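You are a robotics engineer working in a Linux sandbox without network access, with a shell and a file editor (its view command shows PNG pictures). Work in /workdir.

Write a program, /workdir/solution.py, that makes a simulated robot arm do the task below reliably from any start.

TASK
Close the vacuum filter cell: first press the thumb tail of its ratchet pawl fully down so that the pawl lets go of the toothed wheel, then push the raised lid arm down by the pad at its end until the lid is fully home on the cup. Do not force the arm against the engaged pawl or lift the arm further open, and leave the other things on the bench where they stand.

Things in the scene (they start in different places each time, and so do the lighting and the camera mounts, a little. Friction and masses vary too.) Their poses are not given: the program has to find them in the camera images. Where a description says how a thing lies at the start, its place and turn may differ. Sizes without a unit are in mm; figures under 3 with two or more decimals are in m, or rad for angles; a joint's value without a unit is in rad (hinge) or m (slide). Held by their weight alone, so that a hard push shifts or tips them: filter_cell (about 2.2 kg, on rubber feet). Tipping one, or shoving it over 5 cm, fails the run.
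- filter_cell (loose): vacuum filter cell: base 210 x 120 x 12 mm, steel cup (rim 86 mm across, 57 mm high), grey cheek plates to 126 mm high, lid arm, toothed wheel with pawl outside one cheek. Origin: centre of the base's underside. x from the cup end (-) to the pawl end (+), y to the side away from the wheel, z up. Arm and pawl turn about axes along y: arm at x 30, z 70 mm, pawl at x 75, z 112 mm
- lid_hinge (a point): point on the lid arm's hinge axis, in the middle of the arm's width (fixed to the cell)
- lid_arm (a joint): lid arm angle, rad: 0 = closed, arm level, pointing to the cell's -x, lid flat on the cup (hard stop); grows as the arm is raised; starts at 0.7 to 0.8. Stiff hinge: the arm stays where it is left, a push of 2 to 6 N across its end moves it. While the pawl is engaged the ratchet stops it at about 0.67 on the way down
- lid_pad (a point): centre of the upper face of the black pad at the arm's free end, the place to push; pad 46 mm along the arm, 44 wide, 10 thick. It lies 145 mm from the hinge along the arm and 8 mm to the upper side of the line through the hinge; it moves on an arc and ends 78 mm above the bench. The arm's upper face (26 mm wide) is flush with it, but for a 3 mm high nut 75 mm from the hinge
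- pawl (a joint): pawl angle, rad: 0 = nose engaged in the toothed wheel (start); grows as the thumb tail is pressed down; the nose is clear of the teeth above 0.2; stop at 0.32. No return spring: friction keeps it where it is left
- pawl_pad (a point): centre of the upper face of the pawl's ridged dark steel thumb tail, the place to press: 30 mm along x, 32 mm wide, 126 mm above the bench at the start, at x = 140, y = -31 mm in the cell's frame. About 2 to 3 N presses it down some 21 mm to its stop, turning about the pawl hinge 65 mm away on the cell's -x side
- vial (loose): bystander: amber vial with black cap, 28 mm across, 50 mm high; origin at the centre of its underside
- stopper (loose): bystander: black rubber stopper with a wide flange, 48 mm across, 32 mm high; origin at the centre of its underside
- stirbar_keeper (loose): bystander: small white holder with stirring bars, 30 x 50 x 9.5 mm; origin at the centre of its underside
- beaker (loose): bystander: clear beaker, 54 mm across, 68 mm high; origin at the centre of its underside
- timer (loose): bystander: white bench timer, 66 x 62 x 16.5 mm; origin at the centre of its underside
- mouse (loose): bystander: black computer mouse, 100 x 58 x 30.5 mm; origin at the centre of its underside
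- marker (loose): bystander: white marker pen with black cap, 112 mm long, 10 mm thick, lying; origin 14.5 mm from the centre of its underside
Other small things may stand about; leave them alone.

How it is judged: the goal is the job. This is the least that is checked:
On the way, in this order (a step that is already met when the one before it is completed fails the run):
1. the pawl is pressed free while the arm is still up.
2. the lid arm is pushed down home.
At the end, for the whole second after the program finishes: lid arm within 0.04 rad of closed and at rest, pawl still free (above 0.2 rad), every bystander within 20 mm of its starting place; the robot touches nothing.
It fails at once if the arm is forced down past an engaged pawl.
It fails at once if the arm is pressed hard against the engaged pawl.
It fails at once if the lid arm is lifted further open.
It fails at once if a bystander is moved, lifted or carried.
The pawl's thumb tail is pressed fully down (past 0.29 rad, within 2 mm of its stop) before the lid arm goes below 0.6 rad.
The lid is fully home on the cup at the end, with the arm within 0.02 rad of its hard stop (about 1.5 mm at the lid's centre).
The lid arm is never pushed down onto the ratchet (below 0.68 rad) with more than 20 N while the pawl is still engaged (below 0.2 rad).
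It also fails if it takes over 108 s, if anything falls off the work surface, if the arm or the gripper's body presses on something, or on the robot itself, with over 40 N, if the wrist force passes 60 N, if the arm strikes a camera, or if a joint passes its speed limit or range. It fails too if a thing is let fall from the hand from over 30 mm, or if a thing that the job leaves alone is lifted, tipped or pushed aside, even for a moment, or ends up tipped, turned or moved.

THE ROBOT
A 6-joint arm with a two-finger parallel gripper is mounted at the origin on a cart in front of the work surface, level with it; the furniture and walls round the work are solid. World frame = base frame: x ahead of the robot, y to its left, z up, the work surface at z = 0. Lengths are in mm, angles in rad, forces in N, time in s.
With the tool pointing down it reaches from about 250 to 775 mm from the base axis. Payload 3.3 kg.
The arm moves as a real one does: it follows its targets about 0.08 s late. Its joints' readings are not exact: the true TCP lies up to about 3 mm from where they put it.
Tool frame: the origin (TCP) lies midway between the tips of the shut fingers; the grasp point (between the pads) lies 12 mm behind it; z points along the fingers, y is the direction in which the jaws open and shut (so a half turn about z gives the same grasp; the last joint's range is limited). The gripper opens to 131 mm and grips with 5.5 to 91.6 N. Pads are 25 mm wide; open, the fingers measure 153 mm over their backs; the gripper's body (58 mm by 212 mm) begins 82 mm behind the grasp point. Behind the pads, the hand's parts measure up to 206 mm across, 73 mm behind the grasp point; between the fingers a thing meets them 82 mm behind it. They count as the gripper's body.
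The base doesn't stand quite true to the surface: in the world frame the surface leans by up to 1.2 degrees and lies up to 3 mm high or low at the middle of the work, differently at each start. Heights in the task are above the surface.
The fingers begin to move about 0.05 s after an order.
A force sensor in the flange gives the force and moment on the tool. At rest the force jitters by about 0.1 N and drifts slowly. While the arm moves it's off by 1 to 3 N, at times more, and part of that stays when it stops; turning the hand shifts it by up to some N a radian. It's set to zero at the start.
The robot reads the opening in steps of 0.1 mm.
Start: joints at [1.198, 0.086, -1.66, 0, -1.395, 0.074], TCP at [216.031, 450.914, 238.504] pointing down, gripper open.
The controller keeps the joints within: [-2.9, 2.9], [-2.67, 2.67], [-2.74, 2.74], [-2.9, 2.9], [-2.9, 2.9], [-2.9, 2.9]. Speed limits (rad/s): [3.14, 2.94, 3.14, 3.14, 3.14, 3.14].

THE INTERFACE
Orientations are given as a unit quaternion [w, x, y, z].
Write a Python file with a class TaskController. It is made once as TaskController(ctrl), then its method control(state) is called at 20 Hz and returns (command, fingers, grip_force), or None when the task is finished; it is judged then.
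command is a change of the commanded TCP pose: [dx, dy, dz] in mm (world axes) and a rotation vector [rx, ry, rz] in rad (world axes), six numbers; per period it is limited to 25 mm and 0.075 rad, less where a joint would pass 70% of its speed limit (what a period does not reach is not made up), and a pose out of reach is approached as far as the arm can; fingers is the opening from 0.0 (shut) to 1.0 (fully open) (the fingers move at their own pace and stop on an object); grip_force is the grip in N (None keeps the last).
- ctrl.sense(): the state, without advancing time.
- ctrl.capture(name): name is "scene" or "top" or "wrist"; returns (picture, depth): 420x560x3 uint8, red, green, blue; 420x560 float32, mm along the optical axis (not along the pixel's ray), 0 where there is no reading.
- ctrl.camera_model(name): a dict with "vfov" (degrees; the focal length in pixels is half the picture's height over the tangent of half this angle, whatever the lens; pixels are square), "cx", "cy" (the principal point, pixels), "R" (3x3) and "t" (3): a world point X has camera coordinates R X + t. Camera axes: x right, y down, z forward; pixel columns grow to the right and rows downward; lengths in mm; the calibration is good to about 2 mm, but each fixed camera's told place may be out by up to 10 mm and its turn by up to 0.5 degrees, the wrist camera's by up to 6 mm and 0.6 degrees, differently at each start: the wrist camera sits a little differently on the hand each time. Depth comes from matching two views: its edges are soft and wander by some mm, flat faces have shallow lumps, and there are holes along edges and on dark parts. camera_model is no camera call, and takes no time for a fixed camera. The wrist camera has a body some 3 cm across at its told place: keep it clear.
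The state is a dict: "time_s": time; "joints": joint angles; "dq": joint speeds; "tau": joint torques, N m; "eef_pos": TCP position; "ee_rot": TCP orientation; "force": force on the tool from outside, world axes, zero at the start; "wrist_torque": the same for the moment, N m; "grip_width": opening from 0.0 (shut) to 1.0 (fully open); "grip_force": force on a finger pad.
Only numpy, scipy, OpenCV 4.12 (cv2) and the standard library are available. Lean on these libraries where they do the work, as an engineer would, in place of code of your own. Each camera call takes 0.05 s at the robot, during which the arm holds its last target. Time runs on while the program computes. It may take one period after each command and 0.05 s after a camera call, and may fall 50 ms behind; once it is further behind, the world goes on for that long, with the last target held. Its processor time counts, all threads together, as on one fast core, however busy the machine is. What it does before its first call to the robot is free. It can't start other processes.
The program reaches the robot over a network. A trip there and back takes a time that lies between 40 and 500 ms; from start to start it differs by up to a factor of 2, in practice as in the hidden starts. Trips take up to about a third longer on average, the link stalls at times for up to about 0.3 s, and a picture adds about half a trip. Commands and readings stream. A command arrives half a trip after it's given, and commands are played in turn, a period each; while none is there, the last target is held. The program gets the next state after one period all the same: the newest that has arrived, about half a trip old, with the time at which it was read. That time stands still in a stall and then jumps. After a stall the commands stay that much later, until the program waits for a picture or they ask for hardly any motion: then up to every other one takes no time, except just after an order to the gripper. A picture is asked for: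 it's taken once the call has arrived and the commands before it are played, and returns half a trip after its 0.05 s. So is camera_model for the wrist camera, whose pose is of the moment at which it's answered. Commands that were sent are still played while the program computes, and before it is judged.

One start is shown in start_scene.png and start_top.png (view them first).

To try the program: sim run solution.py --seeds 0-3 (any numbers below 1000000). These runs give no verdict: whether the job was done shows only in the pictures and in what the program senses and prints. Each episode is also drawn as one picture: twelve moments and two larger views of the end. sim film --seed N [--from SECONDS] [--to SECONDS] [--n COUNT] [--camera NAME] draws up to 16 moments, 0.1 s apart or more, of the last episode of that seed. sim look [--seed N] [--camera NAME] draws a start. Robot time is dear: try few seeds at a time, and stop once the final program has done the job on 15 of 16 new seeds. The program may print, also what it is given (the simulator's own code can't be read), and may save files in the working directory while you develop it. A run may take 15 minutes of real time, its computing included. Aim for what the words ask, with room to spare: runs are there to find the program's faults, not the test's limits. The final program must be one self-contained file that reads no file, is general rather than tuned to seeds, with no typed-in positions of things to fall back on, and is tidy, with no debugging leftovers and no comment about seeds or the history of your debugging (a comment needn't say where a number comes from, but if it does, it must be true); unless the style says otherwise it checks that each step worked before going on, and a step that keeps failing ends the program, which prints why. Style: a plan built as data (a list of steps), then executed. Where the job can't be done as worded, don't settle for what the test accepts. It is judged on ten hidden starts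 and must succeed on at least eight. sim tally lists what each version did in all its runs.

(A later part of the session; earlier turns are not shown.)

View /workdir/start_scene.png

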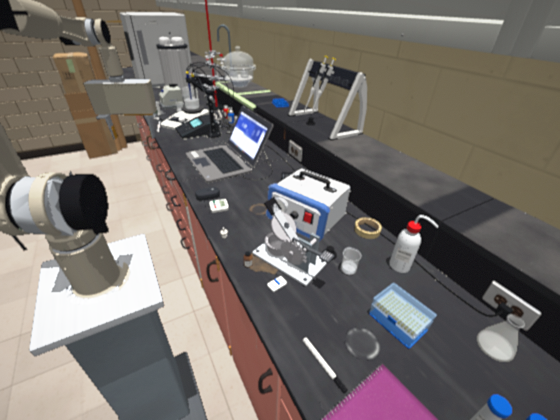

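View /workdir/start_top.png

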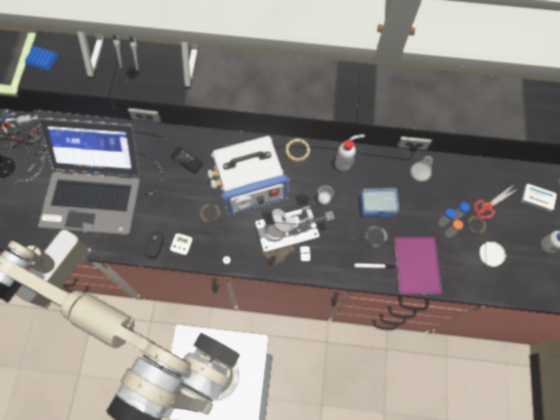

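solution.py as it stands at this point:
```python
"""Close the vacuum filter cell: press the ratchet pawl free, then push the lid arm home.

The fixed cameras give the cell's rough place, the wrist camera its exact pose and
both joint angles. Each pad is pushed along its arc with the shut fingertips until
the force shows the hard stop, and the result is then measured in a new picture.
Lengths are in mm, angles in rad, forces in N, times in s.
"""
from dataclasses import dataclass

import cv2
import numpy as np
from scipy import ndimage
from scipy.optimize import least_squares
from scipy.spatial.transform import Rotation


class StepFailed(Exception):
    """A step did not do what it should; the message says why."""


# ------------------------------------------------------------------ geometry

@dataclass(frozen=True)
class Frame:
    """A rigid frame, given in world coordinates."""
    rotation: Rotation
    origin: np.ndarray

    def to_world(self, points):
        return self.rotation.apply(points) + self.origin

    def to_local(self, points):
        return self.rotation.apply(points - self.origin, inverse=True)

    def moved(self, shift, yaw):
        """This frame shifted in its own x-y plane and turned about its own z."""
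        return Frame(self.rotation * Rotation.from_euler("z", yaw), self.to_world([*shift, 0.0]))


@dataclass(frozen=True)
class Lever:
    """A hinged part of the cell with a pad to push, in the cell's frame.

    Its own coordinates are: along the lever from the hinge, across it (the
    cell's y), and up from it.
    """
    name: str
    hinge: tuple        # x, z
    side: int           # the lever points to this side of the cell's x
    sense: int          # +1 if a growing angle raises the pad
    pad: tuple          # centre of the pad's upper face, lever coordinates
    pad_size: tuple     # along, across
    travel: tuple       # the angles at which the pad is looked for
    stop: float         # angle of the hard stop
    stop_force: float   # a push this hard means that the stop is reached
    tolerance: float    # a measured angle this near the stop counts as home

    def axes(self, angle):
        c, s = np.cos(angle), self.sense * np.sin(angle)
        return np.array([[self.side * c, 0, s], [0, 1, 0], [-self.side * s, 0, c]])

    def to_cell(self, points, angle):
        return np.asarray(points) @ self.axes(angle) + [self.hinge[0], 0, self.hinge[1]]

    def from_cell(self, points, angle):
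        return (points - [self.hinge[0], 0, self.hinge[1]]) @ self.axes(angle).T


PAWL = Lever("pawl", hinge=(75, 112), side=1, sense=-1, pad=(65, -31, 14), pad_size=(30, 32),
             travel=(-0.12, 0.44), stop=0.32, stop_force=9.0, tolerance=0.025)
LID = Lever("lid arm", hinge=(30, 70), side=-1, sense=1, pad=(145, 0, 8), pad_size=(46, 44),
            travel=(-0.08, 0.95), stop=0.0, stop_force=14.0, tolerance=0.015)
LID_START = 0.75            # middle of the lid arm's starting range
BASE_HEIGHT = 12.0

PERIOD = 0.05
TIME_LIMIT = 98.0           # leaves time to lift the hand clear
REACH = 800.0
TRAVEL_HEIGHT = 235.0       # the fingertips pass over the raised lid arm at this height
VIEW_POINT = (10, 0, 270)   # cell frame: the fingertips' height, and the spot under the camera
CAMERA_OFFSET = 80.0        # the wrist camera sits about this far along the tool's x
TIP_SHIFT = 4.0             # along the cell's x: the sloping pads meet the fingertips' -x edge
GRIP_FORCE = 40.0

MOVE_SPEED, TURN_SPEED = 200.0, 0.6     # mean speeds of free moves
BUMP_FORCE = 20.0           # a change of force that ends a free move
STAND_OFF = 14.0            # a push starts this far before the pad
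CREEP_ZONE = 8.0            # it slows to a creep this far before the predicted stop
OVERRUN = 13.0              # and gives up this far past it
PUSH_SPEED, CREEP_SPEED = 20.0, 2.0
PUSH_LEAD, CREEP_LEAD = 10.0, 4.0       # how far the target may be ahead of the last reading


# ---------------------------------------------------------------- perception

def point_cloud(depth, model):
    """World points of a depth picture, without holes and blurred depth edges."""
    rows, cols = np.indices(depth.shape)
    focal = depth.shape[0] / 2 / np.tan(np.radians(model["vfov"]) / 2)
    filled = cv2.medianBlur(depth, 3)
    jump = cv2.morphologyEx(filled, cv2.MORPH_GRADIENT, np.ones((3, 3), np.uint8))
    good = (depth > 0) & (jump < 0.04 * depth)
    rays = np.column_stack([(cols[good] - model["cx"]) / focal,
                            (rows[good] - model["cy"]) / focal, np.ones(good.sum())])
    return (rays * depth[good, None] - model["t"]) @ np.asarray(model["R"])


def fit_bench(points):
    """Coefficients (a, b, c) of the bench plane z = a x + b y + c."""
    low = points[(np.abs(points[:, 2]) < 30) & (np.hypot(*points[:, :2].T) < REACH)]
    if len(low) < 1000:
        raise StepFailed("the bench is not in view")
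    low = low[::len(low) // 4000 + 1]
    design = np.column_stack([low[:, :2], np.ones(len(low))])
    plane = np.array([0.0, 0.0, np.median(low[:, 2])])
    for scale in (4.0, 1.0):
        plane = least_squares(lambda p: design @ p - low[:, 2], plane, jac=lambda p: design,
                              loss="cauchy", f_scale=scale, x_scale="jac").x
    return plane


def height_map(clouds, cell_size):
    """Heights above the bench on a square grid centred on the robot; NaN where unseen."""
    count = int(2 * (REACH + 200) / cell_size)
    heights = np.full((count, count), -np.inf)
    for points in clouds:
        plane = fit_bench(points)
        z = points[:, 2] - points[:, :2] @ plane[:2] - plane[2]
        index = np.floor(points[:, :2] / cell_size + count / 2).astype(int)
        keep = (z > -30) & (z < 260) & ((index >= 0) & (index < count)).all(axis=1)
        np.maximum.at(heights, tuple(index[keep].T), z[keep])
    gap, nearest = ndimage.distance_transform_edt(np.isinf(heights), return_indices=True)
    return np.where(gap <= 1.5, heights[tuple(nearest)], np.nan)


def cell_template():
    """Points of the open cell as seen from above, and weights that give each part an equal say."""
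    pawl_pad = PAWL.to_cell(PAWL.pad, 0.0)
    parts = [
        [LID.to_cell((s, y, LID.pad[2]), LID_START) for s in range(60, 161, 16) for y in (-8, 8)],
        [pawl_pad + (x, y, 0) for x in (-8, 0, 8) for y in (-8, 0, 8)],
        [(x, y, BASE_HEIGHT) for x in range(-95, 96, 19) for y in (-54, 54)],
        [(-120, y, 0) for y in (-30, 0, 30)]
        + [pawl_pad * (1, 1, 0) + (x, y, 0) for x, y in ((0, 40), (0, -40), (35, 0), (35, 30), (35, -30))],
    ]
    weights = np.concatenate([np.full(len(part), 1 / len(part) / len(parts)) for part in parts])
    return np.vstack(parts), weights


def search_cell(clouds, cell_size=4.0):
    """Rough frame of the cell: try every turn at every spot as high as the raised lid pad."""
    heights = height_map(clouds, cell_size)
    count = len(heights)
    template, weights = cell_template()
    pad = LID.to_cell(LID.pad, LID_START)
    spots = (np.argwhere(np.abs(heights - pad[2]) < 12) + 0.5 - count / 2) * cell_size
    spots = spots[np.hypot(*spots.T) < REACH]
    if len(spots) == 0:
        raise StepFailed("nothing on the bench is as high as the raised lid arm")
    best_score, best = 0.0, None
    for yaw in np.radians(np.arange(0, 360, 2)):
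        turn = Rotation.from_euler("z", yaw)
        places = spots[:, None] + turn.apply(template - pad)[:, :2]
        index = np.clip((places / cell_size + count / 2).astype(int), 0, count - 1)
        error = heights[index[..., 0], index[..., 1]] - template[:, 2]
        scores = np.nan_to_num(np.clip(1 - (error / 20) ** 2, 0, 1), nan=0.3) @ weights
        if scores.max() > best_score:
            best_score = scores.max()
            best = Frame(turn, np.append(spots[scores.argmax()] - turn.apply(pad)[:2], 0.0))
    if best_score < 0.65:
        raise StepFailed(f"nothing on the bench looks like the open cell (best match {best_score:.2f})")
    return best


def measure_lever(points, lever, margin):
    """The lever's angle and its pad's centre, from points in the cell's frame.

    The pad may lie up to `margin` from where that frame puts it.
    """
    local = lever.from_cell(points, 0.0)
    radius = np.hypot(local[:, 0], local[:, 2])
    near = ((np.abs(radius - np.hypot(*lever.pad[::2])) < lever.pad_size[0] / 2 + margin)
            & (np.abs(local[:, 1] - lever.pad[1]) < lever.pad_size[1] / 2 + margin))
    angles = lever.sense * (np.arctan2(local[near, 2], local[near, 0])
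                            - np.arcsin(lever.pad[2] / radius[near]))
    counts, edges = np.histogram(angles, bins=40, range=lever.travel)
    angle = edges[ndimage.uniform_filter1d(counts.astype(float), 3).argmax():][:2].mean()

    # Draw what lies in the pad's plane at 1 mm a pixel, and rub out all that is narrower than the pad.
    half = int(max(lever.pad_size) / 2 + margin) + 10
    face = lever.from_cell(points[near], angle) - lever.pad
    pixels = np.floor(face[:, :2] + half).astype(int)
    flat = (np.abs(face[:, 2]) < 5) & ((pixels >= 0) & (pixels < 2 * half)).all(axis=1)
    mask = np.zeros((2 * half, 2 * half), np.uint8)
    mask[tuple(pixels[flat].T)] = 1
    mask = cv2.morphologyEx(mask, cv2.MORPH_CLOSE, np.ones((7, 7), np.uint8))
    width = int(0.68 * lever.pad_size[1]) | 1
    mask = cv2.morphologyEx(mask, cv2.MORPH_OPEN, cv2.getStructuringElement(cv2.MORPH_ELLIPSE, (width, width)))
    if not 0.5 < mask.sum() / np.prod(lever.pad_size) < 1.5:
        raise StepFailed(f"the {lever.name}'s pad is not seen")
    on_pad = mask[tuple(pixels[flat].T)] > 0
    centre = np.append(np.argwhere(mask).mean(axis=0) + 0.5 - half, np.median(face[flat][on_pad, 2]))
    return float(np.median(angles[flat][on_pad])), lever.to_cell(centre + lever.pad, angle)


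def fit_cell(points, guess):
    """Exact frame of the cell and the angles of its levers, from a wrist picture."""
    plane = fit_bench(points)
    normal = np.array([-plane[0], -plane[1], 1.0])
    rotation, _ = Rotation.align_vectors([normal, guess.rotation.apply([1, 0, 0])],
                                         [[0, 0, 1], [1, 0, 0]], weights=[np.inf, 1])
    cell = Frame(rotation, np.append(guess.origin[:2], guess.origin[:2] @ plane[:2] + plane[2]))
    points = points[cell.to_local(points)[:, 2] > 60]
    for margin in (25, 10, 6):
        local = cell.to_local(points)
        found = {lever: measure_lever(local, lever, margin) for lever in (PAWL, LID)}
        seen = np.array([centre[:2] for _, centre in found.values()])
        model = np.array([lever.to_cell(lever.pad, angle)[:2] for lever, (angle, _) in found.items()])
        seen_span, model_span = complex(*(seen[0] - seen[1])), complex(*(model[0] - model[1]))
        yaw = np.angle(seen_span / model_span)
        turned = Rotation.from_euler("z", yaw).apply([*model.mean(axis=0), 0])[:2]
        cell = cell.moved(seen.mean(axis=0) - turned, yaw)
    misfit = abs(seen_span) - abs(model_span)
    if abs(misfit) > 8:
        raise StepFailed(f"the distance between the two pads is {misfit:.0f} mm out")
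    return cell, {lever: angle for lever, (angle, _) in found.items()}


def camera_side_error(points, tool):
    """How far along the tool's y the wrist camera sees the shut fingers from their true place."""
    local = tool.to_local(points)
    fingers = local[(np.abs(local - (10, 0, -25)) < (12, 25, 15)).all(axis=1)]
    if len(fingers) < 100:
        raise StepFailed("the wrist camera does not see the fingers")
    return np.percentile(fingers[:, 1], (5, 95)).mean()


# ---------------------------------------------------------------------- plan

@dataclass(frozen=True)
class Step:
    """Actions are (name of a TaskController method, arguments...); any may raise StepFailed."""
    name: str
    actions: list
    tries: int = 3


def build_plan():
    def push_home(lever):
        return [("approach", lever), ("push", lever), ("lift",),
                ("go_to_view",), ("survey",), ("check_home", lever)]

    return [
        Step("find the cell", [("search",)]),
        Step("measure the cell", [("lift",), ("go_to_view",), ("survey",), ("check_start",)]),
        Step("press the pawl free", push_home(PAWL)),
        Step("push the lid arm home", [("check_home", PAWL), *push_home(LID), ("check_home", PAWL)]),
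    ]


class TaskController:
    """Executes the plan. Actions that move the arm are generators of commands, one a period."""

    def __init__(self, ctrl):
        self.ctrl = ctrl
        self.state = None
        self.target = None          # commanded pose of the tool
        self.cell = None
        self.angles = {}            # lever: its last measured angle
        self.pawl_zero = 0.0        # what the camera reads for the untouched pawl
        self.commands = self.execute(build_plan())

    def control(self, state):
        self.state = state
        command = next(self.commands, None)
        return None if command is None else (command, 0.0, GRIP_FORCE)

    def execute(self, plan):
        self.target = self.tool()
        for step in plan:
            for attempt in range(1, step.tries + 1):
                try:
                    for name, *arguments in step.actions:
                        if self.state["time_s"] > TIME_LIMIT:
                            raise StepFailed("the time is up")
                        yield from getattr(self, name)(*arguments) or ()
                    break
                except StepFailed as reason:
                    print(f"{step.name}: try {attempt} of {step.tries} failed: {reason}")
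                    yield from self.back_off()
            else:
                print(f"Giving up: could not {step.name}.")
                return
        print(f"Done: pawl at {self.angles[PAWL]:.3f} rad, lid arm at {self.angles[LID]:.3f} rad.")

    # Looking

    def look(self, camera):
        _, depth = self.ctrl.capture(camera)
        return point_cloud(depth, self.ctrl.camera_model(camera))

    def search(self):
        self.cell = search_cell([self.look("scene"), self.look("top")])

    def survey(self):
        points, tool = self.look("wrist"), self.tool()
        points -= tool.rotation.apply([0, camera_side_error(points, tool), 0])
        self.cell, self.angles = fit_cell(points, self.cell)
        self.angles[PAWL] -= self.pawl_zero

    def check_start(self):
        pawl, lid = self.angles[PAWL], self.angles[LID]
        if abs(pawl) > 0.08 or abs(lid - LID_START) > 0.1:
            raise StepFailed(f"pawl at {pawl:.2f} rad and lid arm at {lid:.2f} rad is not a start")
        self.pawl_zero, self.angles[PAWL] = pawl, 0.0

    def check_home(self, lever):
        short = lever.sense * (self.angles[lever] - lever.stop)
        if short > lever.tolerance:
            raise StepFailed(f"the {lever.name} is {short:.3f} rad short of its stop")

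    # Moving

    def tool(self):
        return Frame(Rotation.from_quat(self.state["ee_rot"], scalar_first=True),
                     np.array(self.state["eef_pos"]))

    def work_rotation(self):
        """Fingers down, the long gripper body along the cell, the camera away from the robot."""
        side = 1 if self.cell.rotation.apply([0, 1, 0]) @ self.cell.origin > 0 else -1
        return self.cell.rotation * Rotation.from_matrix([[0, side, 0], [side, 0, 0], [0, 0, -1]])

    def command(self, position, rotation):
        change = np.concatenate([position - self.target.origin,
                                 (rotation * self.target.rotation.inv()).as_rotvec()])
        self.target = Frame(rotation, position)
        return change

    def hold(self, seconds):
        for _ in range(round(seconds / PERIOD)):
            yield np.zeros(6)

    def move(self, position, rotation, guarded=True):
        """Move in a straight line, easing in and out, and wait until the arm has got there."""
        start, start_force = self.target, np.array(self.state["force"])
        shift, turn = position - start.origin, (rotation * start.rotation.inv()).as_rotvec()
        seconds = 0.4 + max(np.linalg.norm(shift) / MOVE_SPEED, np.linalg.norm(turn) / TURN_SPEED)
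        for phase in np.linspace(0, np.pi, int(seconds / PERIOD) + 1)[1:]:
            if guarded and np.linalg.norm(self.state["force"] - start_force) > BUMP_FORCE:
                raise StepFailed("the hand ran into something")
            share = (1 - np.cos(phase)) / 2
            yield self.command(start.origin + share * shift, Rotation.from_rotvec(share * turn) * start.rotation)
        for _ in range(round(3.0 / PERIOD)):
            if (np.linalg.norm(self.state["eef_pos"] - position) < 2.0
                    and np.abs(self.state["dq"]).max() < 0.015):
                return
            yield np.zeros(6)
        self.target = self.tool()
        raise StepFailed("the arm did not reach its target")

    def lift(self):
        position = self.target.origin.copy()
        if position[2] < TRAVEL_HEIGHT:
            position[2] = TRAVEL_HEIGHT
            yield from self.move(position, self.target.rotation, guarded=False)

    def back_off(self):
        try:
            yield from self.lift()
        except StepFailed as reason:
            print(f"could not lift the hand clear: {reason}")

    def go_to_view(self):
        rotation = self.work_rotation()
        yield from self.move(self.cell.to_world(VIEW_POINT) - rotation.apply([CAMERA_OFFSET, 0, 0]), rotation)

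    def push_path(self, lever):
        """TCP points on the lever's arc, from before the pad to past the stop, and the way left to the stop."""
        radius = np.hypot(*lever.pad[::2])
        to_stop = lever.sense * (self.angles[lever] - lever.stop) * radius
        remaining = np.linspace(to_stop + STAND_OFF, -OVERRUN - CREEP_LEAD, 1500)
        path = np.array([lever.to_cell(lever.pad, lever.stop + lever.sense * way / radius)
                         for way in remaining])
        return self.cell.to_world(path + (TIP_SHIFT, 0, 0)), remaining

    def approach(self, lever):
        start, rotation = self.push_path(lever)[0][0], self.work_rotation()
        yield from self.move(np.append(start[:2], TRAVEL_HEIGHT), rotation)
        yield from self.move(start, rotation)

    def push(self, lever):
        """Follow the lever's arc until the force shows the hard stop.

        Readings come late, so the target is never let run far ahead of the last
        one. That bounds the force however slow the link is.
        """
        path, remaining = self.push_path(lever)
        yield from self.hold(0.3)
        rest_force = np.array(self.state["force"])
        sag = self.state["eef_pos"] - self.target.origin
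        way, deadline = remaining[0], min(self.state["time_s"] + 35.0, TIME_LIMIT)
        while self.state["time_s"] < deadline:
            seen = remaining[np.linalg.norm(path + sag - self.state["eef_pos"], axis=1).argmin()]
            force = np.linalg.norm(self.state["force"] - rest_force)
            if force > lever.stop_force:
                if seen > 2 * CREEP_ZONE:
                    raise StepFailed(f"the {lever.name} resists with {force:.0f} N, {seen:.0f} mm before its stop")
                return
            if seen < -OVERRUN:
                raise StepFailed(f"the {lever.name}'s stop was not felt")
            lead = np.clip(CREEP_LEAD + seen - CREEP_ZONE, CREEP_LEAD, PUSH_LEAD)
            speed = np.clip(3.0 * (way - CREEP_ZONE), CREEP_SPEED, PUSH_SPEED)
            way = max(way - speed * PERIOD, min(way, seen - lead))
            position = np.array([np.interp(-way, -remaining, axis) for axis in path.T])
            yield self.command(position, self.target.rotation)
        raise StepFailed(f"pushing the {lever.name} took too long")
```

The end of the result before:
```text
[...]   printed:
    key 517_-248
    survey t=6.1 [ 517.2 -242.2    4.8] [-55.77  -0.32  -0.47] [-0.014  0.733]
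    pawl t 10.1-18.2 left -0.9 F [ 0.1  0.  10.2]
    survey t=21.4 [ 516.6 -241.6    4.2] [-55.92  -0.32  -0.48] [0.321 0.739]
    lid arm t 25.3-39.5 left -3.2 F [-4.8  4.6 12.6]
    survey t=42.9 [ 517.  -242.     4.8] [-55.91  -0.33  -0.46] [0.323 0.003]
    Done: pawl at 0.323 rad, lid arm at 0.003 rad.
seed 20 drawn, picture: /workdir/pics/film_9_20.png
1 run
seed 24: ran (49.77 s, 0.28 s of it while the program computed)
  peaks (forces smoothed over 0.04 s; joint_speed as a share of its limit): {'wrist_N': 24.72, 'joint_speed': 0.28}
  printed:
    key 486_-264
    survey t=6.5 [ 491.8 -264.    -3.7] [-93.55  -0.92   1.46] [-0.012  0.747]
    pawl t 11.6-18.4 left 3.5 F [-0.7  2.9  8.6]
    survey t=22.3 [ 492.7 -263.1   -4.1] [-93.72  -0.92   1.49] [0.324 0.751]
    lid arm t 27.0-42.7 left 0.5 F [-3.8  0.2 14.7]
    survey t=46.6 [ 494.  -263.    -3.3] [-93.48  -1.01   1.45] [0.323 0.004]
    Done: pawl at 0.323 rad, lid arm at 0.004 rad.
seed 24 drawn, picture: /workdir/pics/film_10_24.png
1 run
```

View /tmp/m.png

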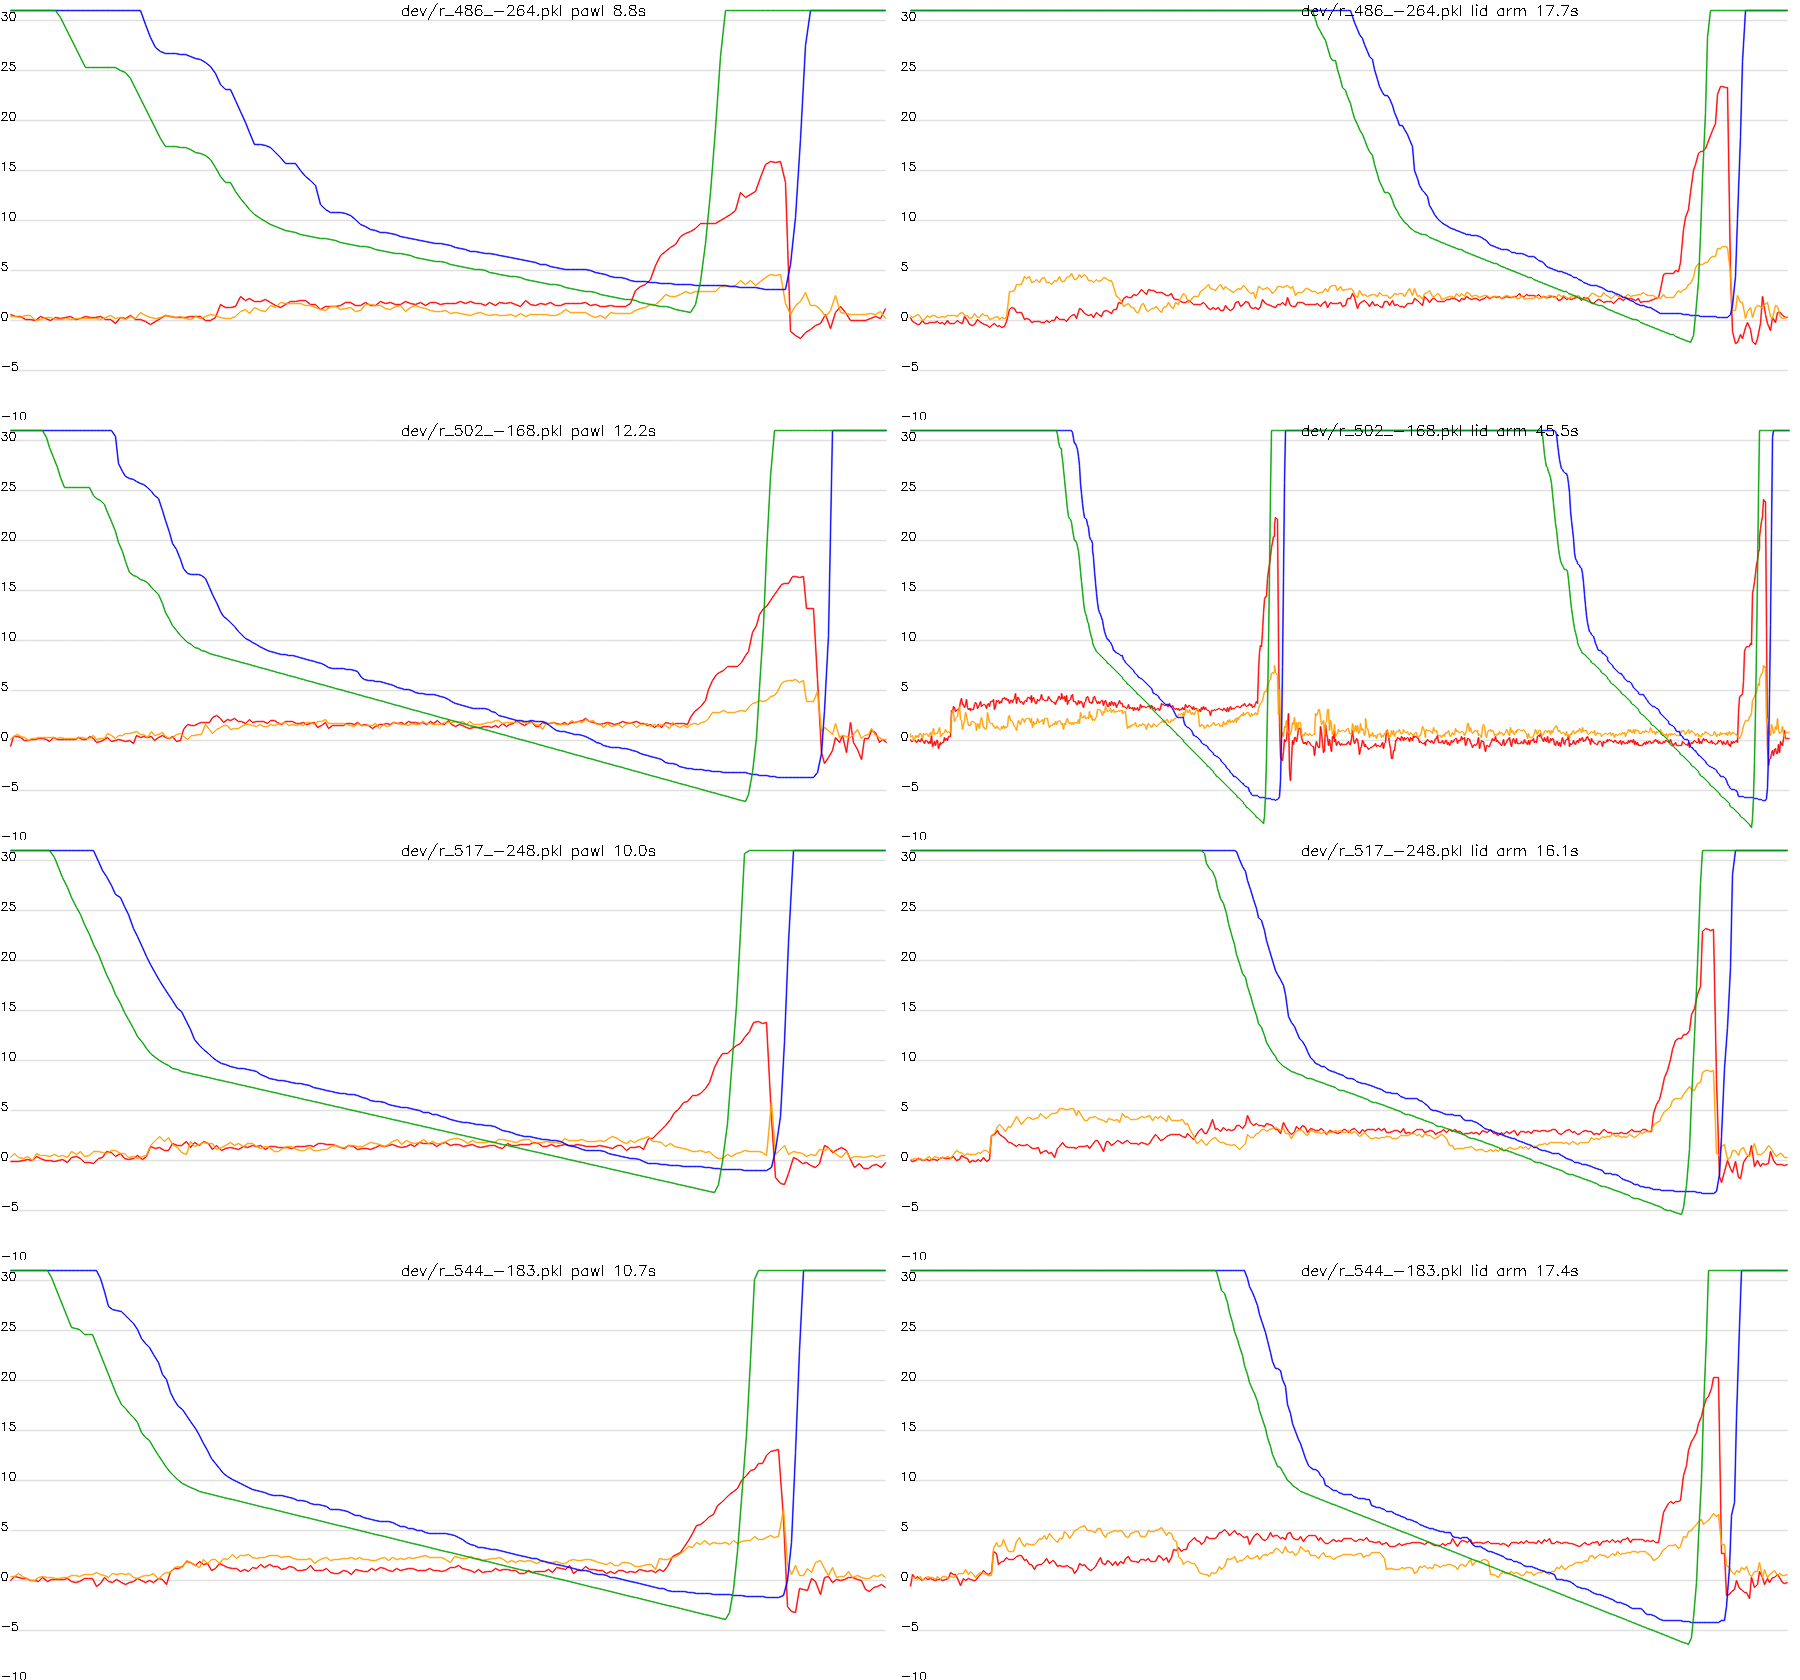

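```bash
cd /workdir; cat > dev/off2.py <<'E'
import sys; sys.path.insert(0,'/workdir')
from solution import *
import pickle,glob
np.set_printoptions(precision=2,suppress=True,linewidth=160)
rows=[]
for f in sorted(glob.glob('/workdir/dev/r_*')):
    d=pickle.load(open(f,'rb'));P=d['pics']
    clouds=[point_cloud(p[2],p[3]) for p in P[:2]]
    c=search_cell(clouds);row=[]
    for k,(n,im,dp,m,st) in enumerate(P[2:]):
        p=point_cloud(dp,m)
        try: c,a=fit_cell(p,c)
        except StepFailed as e: print('FAIL',e)
        l=c.to_local(p);out=[]
        for L in (PAWL,LID):
            an,ce=measure_lever(l[l[:,2]>60],L,6);out+=[an,*L.from_cell(ce,an)[:2]]
        print(f[-14:],k,np.array(out))
        fa=LID.from_cell(l,an); t=np.zeros((120,200,3),np.uint8)
        ok=(fa[:,0]>0)&(fa[:,0]<199)&(abs(fa[:,1])<59)&(abs(fa[:,2]-8)<20)
        t[(fa[ok,1]+60).astype(int),fa[ok,0].astype(int)]=cv2.applyColorMap(((fa[ok,2]+12)*6.3).astype(np.uint8)[:,None],cv2.COLORMAP_TURBO)[:,0]
        row.append(cv2.resize(t,None,fx=2.4,fy=2.4,interpolation=0))
    rows.append(np.hstack((row+[0*row[0]])[:4]))
    # clearance of the gripper body at its lowest pose
    from scipy.spatial import cKDTree
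    q=c.to_local(clouds[0]);q=q[(q[:,2]>120)&(q[:,1]>50)&(np.abs(q[:,0])<400)&(q[:,1]<300)]
    lo=np.array([-111-106,-29,78+85]);hi=np.array([-111+106,29,400])
    dist=np.linalg.norm(np.maximum(0,np.maximum(lo-q,q-hi)),axis=1);print('  body-pump clearance',np.percentile(dist,[0,.2,1]))
cv2.imwrite('/tmp/m.png',np.vstack(rows[:6]))
E
python3 dev/off2.py
```

View /tmp/m.png

```text
r_486_-264.pkl 0 [ -0.01  63.3  -30.54   0.75 143.13   0.03]
r_486_-264.pkl 1 [  0.31  62.89 -30.5    0.75 142.4   -0.44]
r_486_-264.pkl 2 [  0.31  62.22 -30.37   0.   142.57  -0.32]
  body-pump clearance [81.15 83.25 85.24]
r_502_-168.pkl 0 [ -0.01  62.79 -30.61   0.73 142.61  -0.19]
r_502_-168.pkl 1 [  0.32  62.56 -30.78   0.73 142.91  -0.03]
r_502_-168.pkl 2 [  0.32  61.07 -30.63   0.   141.57  -0.37]
r_502_-168.pkl 3 [  0.32  62.21 -30.88   0.   142.04  -0.38]
  body-pump clearance [47.83 49.52 55.78]
r_517_-248.pkl 0 [ -0.01  63.28 -30.7    0.74 143.72  -0.16]
r_517_-248.pkl 1 [  0.3   62.65 -30.6    0.74 142.59  -0.01]
r_517_-248.pkl 2 [  0.31  61.91 -30.48   0.   142.57  -0.62]
  body-pump clearance [144.28 146.8  150.3 ]
r_544_-183.pkl 0 [ -0.01  63.66 -30.72   0.75 143.68  -0.41]
r_544_-183.pkl 1 [  0.31  63.54 -30.94   0.75 143.16   0.15]
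r_544_-183.pkl 2 [  0.31  63.06 -30.79   0.   143.03  -0.26]
  body-pump clearance [ 96.06  97.97 100.51]
```

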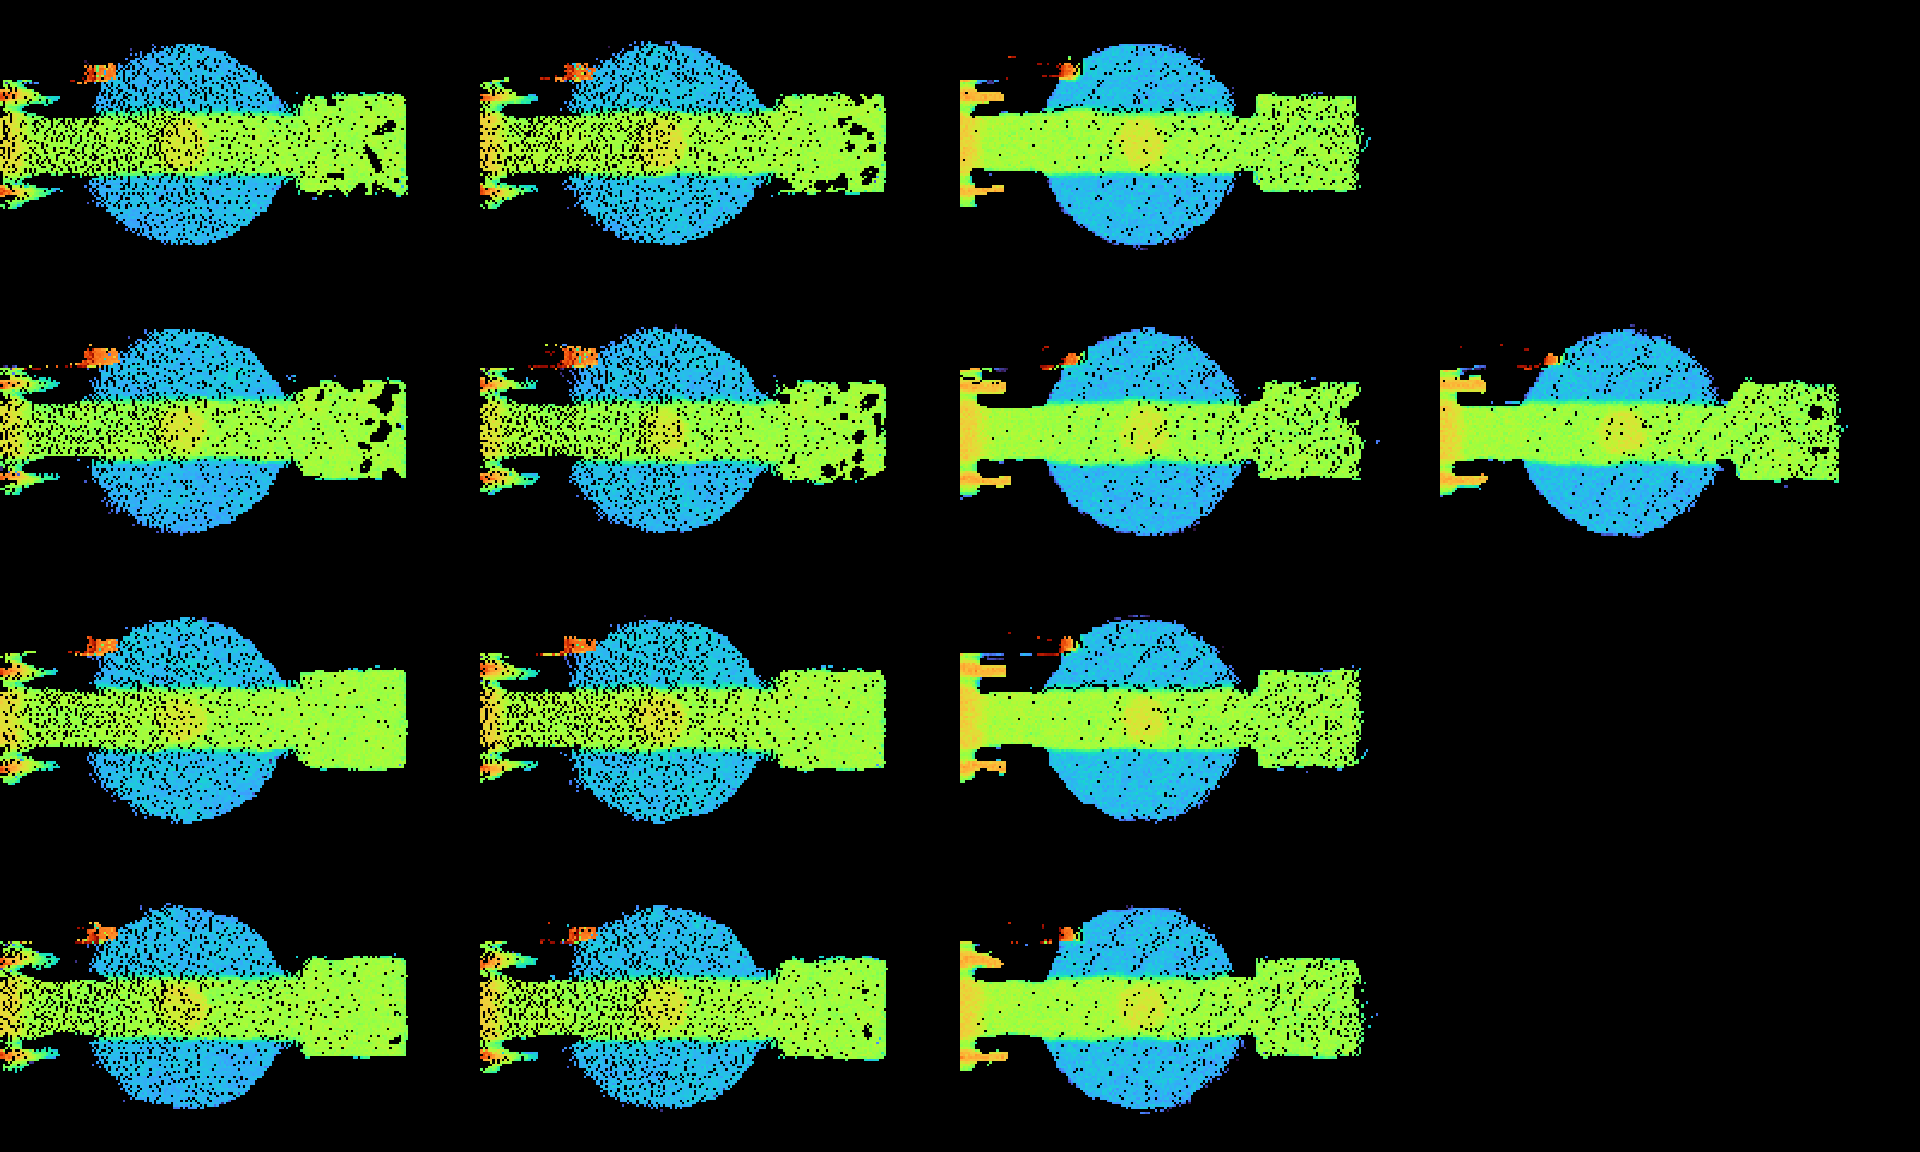

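```bash
cd /workdir; python3 - <<'E'
s=open('solution.py').read()
def r(a,b):
    global s
    assert s.count(a)==1,a
    s=s.replace(a,b)
a=s.index('def point_cloud'); b=s.index('def fit_bench')
s=s[:a]+'''def fill_gaps(grid, missing, reach, blank):
    """Give missing cells their nearest neighbour's value, or `blank` if none is within reach."""
    gap, nearest = ndimage.distance_transform_edt(missing, return_indices=True)
    return np.where(gap <= reach, grid[tuple(nearest)], blank)


def point_cloud(depth, model):
    """World points of a depth picture, with small holes filled and blurred depth edges left out."""
    depth = fill_gaps(depth, depth <= 0, 5, 0).astype(np.float32)
    jump = cv2.morphologyEx(depth, cv2.MORPH_GRADIENT, np.ones((3, 3), np.uint8))
    rows, cols = np.nonzero((depth > 0) & (jump < 0.04 * depth))
    focal = depth.shape[0] / 2 / np.tan(np.radians(model["vfov"]) / 2)
    rays = np.column_stack([(cols - model["cx"]) / focal, (rows - model["cy"]) / focal, np.ones(len(rows))])
    return (rays * depth[rows, cols, None] - model["t"]) @ np.asarray(model["R"])


'''+s[b:]
r('''    gap, nearest = ndimage.distance_transform_edt(np.isinf(heights), return_indices=True)
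    return np.where(gap <= 1.5, heights[tuple(nearest)], np.nan)
''','''    return fill_gaps(heights, np.isinf(heights), 1.5, np.nan)
''')
a=s.index('    # Draw what lies'); b=s.index('def fit_cell')
s=s[:a]+'''    # Draw what lies in the pad's plane at 1 mm a pixel, and find where a pad-sized box is fullest.
    half = int(max(lever.pad_size) / 2 + margin) + 10
    face = lever.from_cell(points[near], angle) - lever.pad
    pixels = np.floor(face[:, :2] + half).astype(int)
    flat = (np.abs(face[:, 2]) < 5) & ((pixels >= 0) & (pixels < 2 * half)).all(axis=1)
    mask = np.zeros((2 * half, 2 * half), np.float32)
    mask[tuple(pixels[flat].T)] = 1
    mask = cv2.morphologyEx(mask, cv2.MORPH_CLOSE, np.ones((9, 9), np.uint8))
    fill = ndimage.uniform_filter(mask, [size | 1 for size in lever.pad_size], mode="constant")
    if fill.max() < 0.5:
        raise StepFailed(f"the {lever.name}'s pad is not seen")
    centre = np.argwhere(fill > 0.97 * fill.max()).mean(axis=0) + 0.5 - half
    on_pad = flat & (np.abs(face[:, :2] - centre) < np.array(lever.pad_size) / 2).all(axis=1)
    centre = np.append(centre, np.median(face[on_pad, 2]))
    return float(np.median(angles[on_pad])), lever.to_cell(centre + lever.pad, angle)


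'''+s[b:]
r("abs(misfit) > 8","abs(misfit) > 12")
r('''    def survey(self):
        points, tool = self.look("wrist"), self.tool()
        points -= tool.rotation.apply([0, camera_side_error(points, tool), 0])
        self.cell, self.angles = fit_cell(points, self.cell)
        self.angles[PAWL] -= self.pawl_zero
''','''    def survey(self):
        """Measure the cell and its levers with the wrist camera; a poor picture is taken again."""
        for _ in range(PICTURE_TRIES):
            points, tool = self.look("wrist"), self.tool()
            try:
                points -= tool.rotation.apply([0, camera_side_error(points, tool), 0])
                self.cell, self.angles = fit_cell(points, self.cell)
            except StepFailed as reason:
                print(f"poor wrist picture: {reason}")
            else:
                self.angles[PAWL] -= self.pawl_zero
                return
        raise StepFailed("the cell could not be measured")
''')
r("TIME_LIMIT = 98.0           # leaves time to lift the hand clear\n","TIME_LIMIT = 98.0           # leaves time to lift the hand clear\nPICTURE_TRIES = 3\n")
open('solution.py','w').write(s)
E
python3 dev/off2.py; cat > dev/off3.py <<'E'
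import sys; sys.path.insert(0,'/workdir')
import solution
from solution import *
import pickle,glob
np.set_printoptions(precision=2,suppress=True,linewidth=160)
rng=np.random.default_rng(0)
for f in sorted(glob.glob('/workdir/dev/r_*')):
    d=pickle.load(open(f,'rb'));P=d['pics']
    g=search_cell([point_cloud(p[2],p[3]) for p in P[:2]])
    for k,(n,im,dp,m,st) in enumerate(P[2:]):
        c,a=fit_cell(point_cloud(dp,m),g)
        if k==0: print('coarse err',c.to_local(g.origin)[:2],np.degrees((c.rotation.inv()*g.rotation).as_rotvec()[2]).round(1))
        E=[];bad=0
        for i in range(12):
            nz=cv2.GaussianBlur(rng.normal(size=dp.shape),(0,0),2.5)
            d2=np.where((nz>np.quantile(nz,.4))&(im.mean(2)<70),0,dp).astype(np.float32)
            try:
                c2,a2=fit_cell(point_cloud(d2,m),c.moved(rng.uniform(-14,14,2),rng.uniform(-.09,.09)))
                E.append([*c.to_local(c2.origin),1000*(a2[PAWL]-a[PAWL]),1000*(a2[LID]-a[LID])])
            except StepFailed as e: bad+=1;print(e)
        print(f[-14:],k,bad,np.abs(E).max(0))
E
python3 dev/off3.py
```

```text
r_486_-264.pkl 0 [ -0.01  64.02 -30.88   0.75 143.89  -0.3 ]
r_486_-264.pkl 1 [  0.3   63.47 -30.39   0.76 143.13  -0.41]
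r_486_-264.pkl 2 [  0.31  62.49 -30.59   0.   142.68  -0.09]
  body-pump clearance [81.34 83.44 85.43]
r_502_-168.pkl 0 [ -0.01  63.91 -31.     0.73 143.76  -0.26]
r_502_-168.pkl 1 [  0.31  63.49 -30.59   0.73 143.54  -0.23]
r_502_-168.pkl 2 [  0.32  62.11 -30.75   0.   142.67   0.  ]
r_502_-168.pkl 3 [  0.32  62.08 -30.72   0.   142.17  -0.5 ]
  body-pump clearance [47.58 49.22 53.83]
r_517_-248.pkl 0 [ -0.01  64.29 -30.5    0.74 143.68  -0.25]
r_517_-248.pkl 1 [  0.31  63.51 -31.     0.74 143.29  -0.08]
r_517_-248.pkl 2 [  0.31  62.03 -30.89   0.   142.68  -0.5 ]
  body-pump clearance [143.16 146.76 150.36]
r_544_-183.pkl 0 [ -0.01  63.58 -31.07   0.75 143.84   0.  ]
r_544_-183.pkl 1 [  0.3   64.01 -30.86   0.76 143.59  -0.16]
r_544_-183.pkl 2 [  0.31  62.95 -31.     0.   142.77  -0.35]
  body-pump clearance [ 96.33  98.26 100.76]
coarse err [  5.09 -12.96] 1.7
r_486_-264.pkl 0 0 [0.77 0.64 0.04 1.13 5.28]
r_486_-264.pkl 1 0 [0.65 0.54 0.08 6.7  8.11]
r_486_-264.pkl 2 0 [ 1.41  0.64  0.05 10.99  0.58]
coarse err [ 4.29 -2.17] -0.4
r_502_-168.pkl 0 0 [0.72 0.42 0.06 1.56 3.78]
r_502_-168.pkl 1 0 [0.86 0.56 0.04 7.55 8.44]
r_502_-168.pkl 2 0 [ 1.74  0.73  0.03 11.19  0.73]
r_502_-168.pkl 3 0 [ 3.56  0.7   0.09 21.7   0.58]
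coarse err [ 4.61 -2.99] -0.1
r_517_-248.pkl 0 0 [0.66 0.33 0.05 1.31 5.34]
r_517_-248.pkl 1 0 [1.42 0.43 0.06 7.68 8.15]
r_517_-248.pkl 2 0 [1.24 0.72 0.07 8.21 0.42]
coarse err [9.84 2.33] -1.6
r_544_-183.pkl 0 0 [0.46 0.45 0.05 0.95 4.94]
r_544_-183.pkl 1 0 [0.37 0.63 0.06 7.54 7.39]
r_544_-183.pkl 2 0 [ 2.46  0.46  0.1  19.98  0.91]
```

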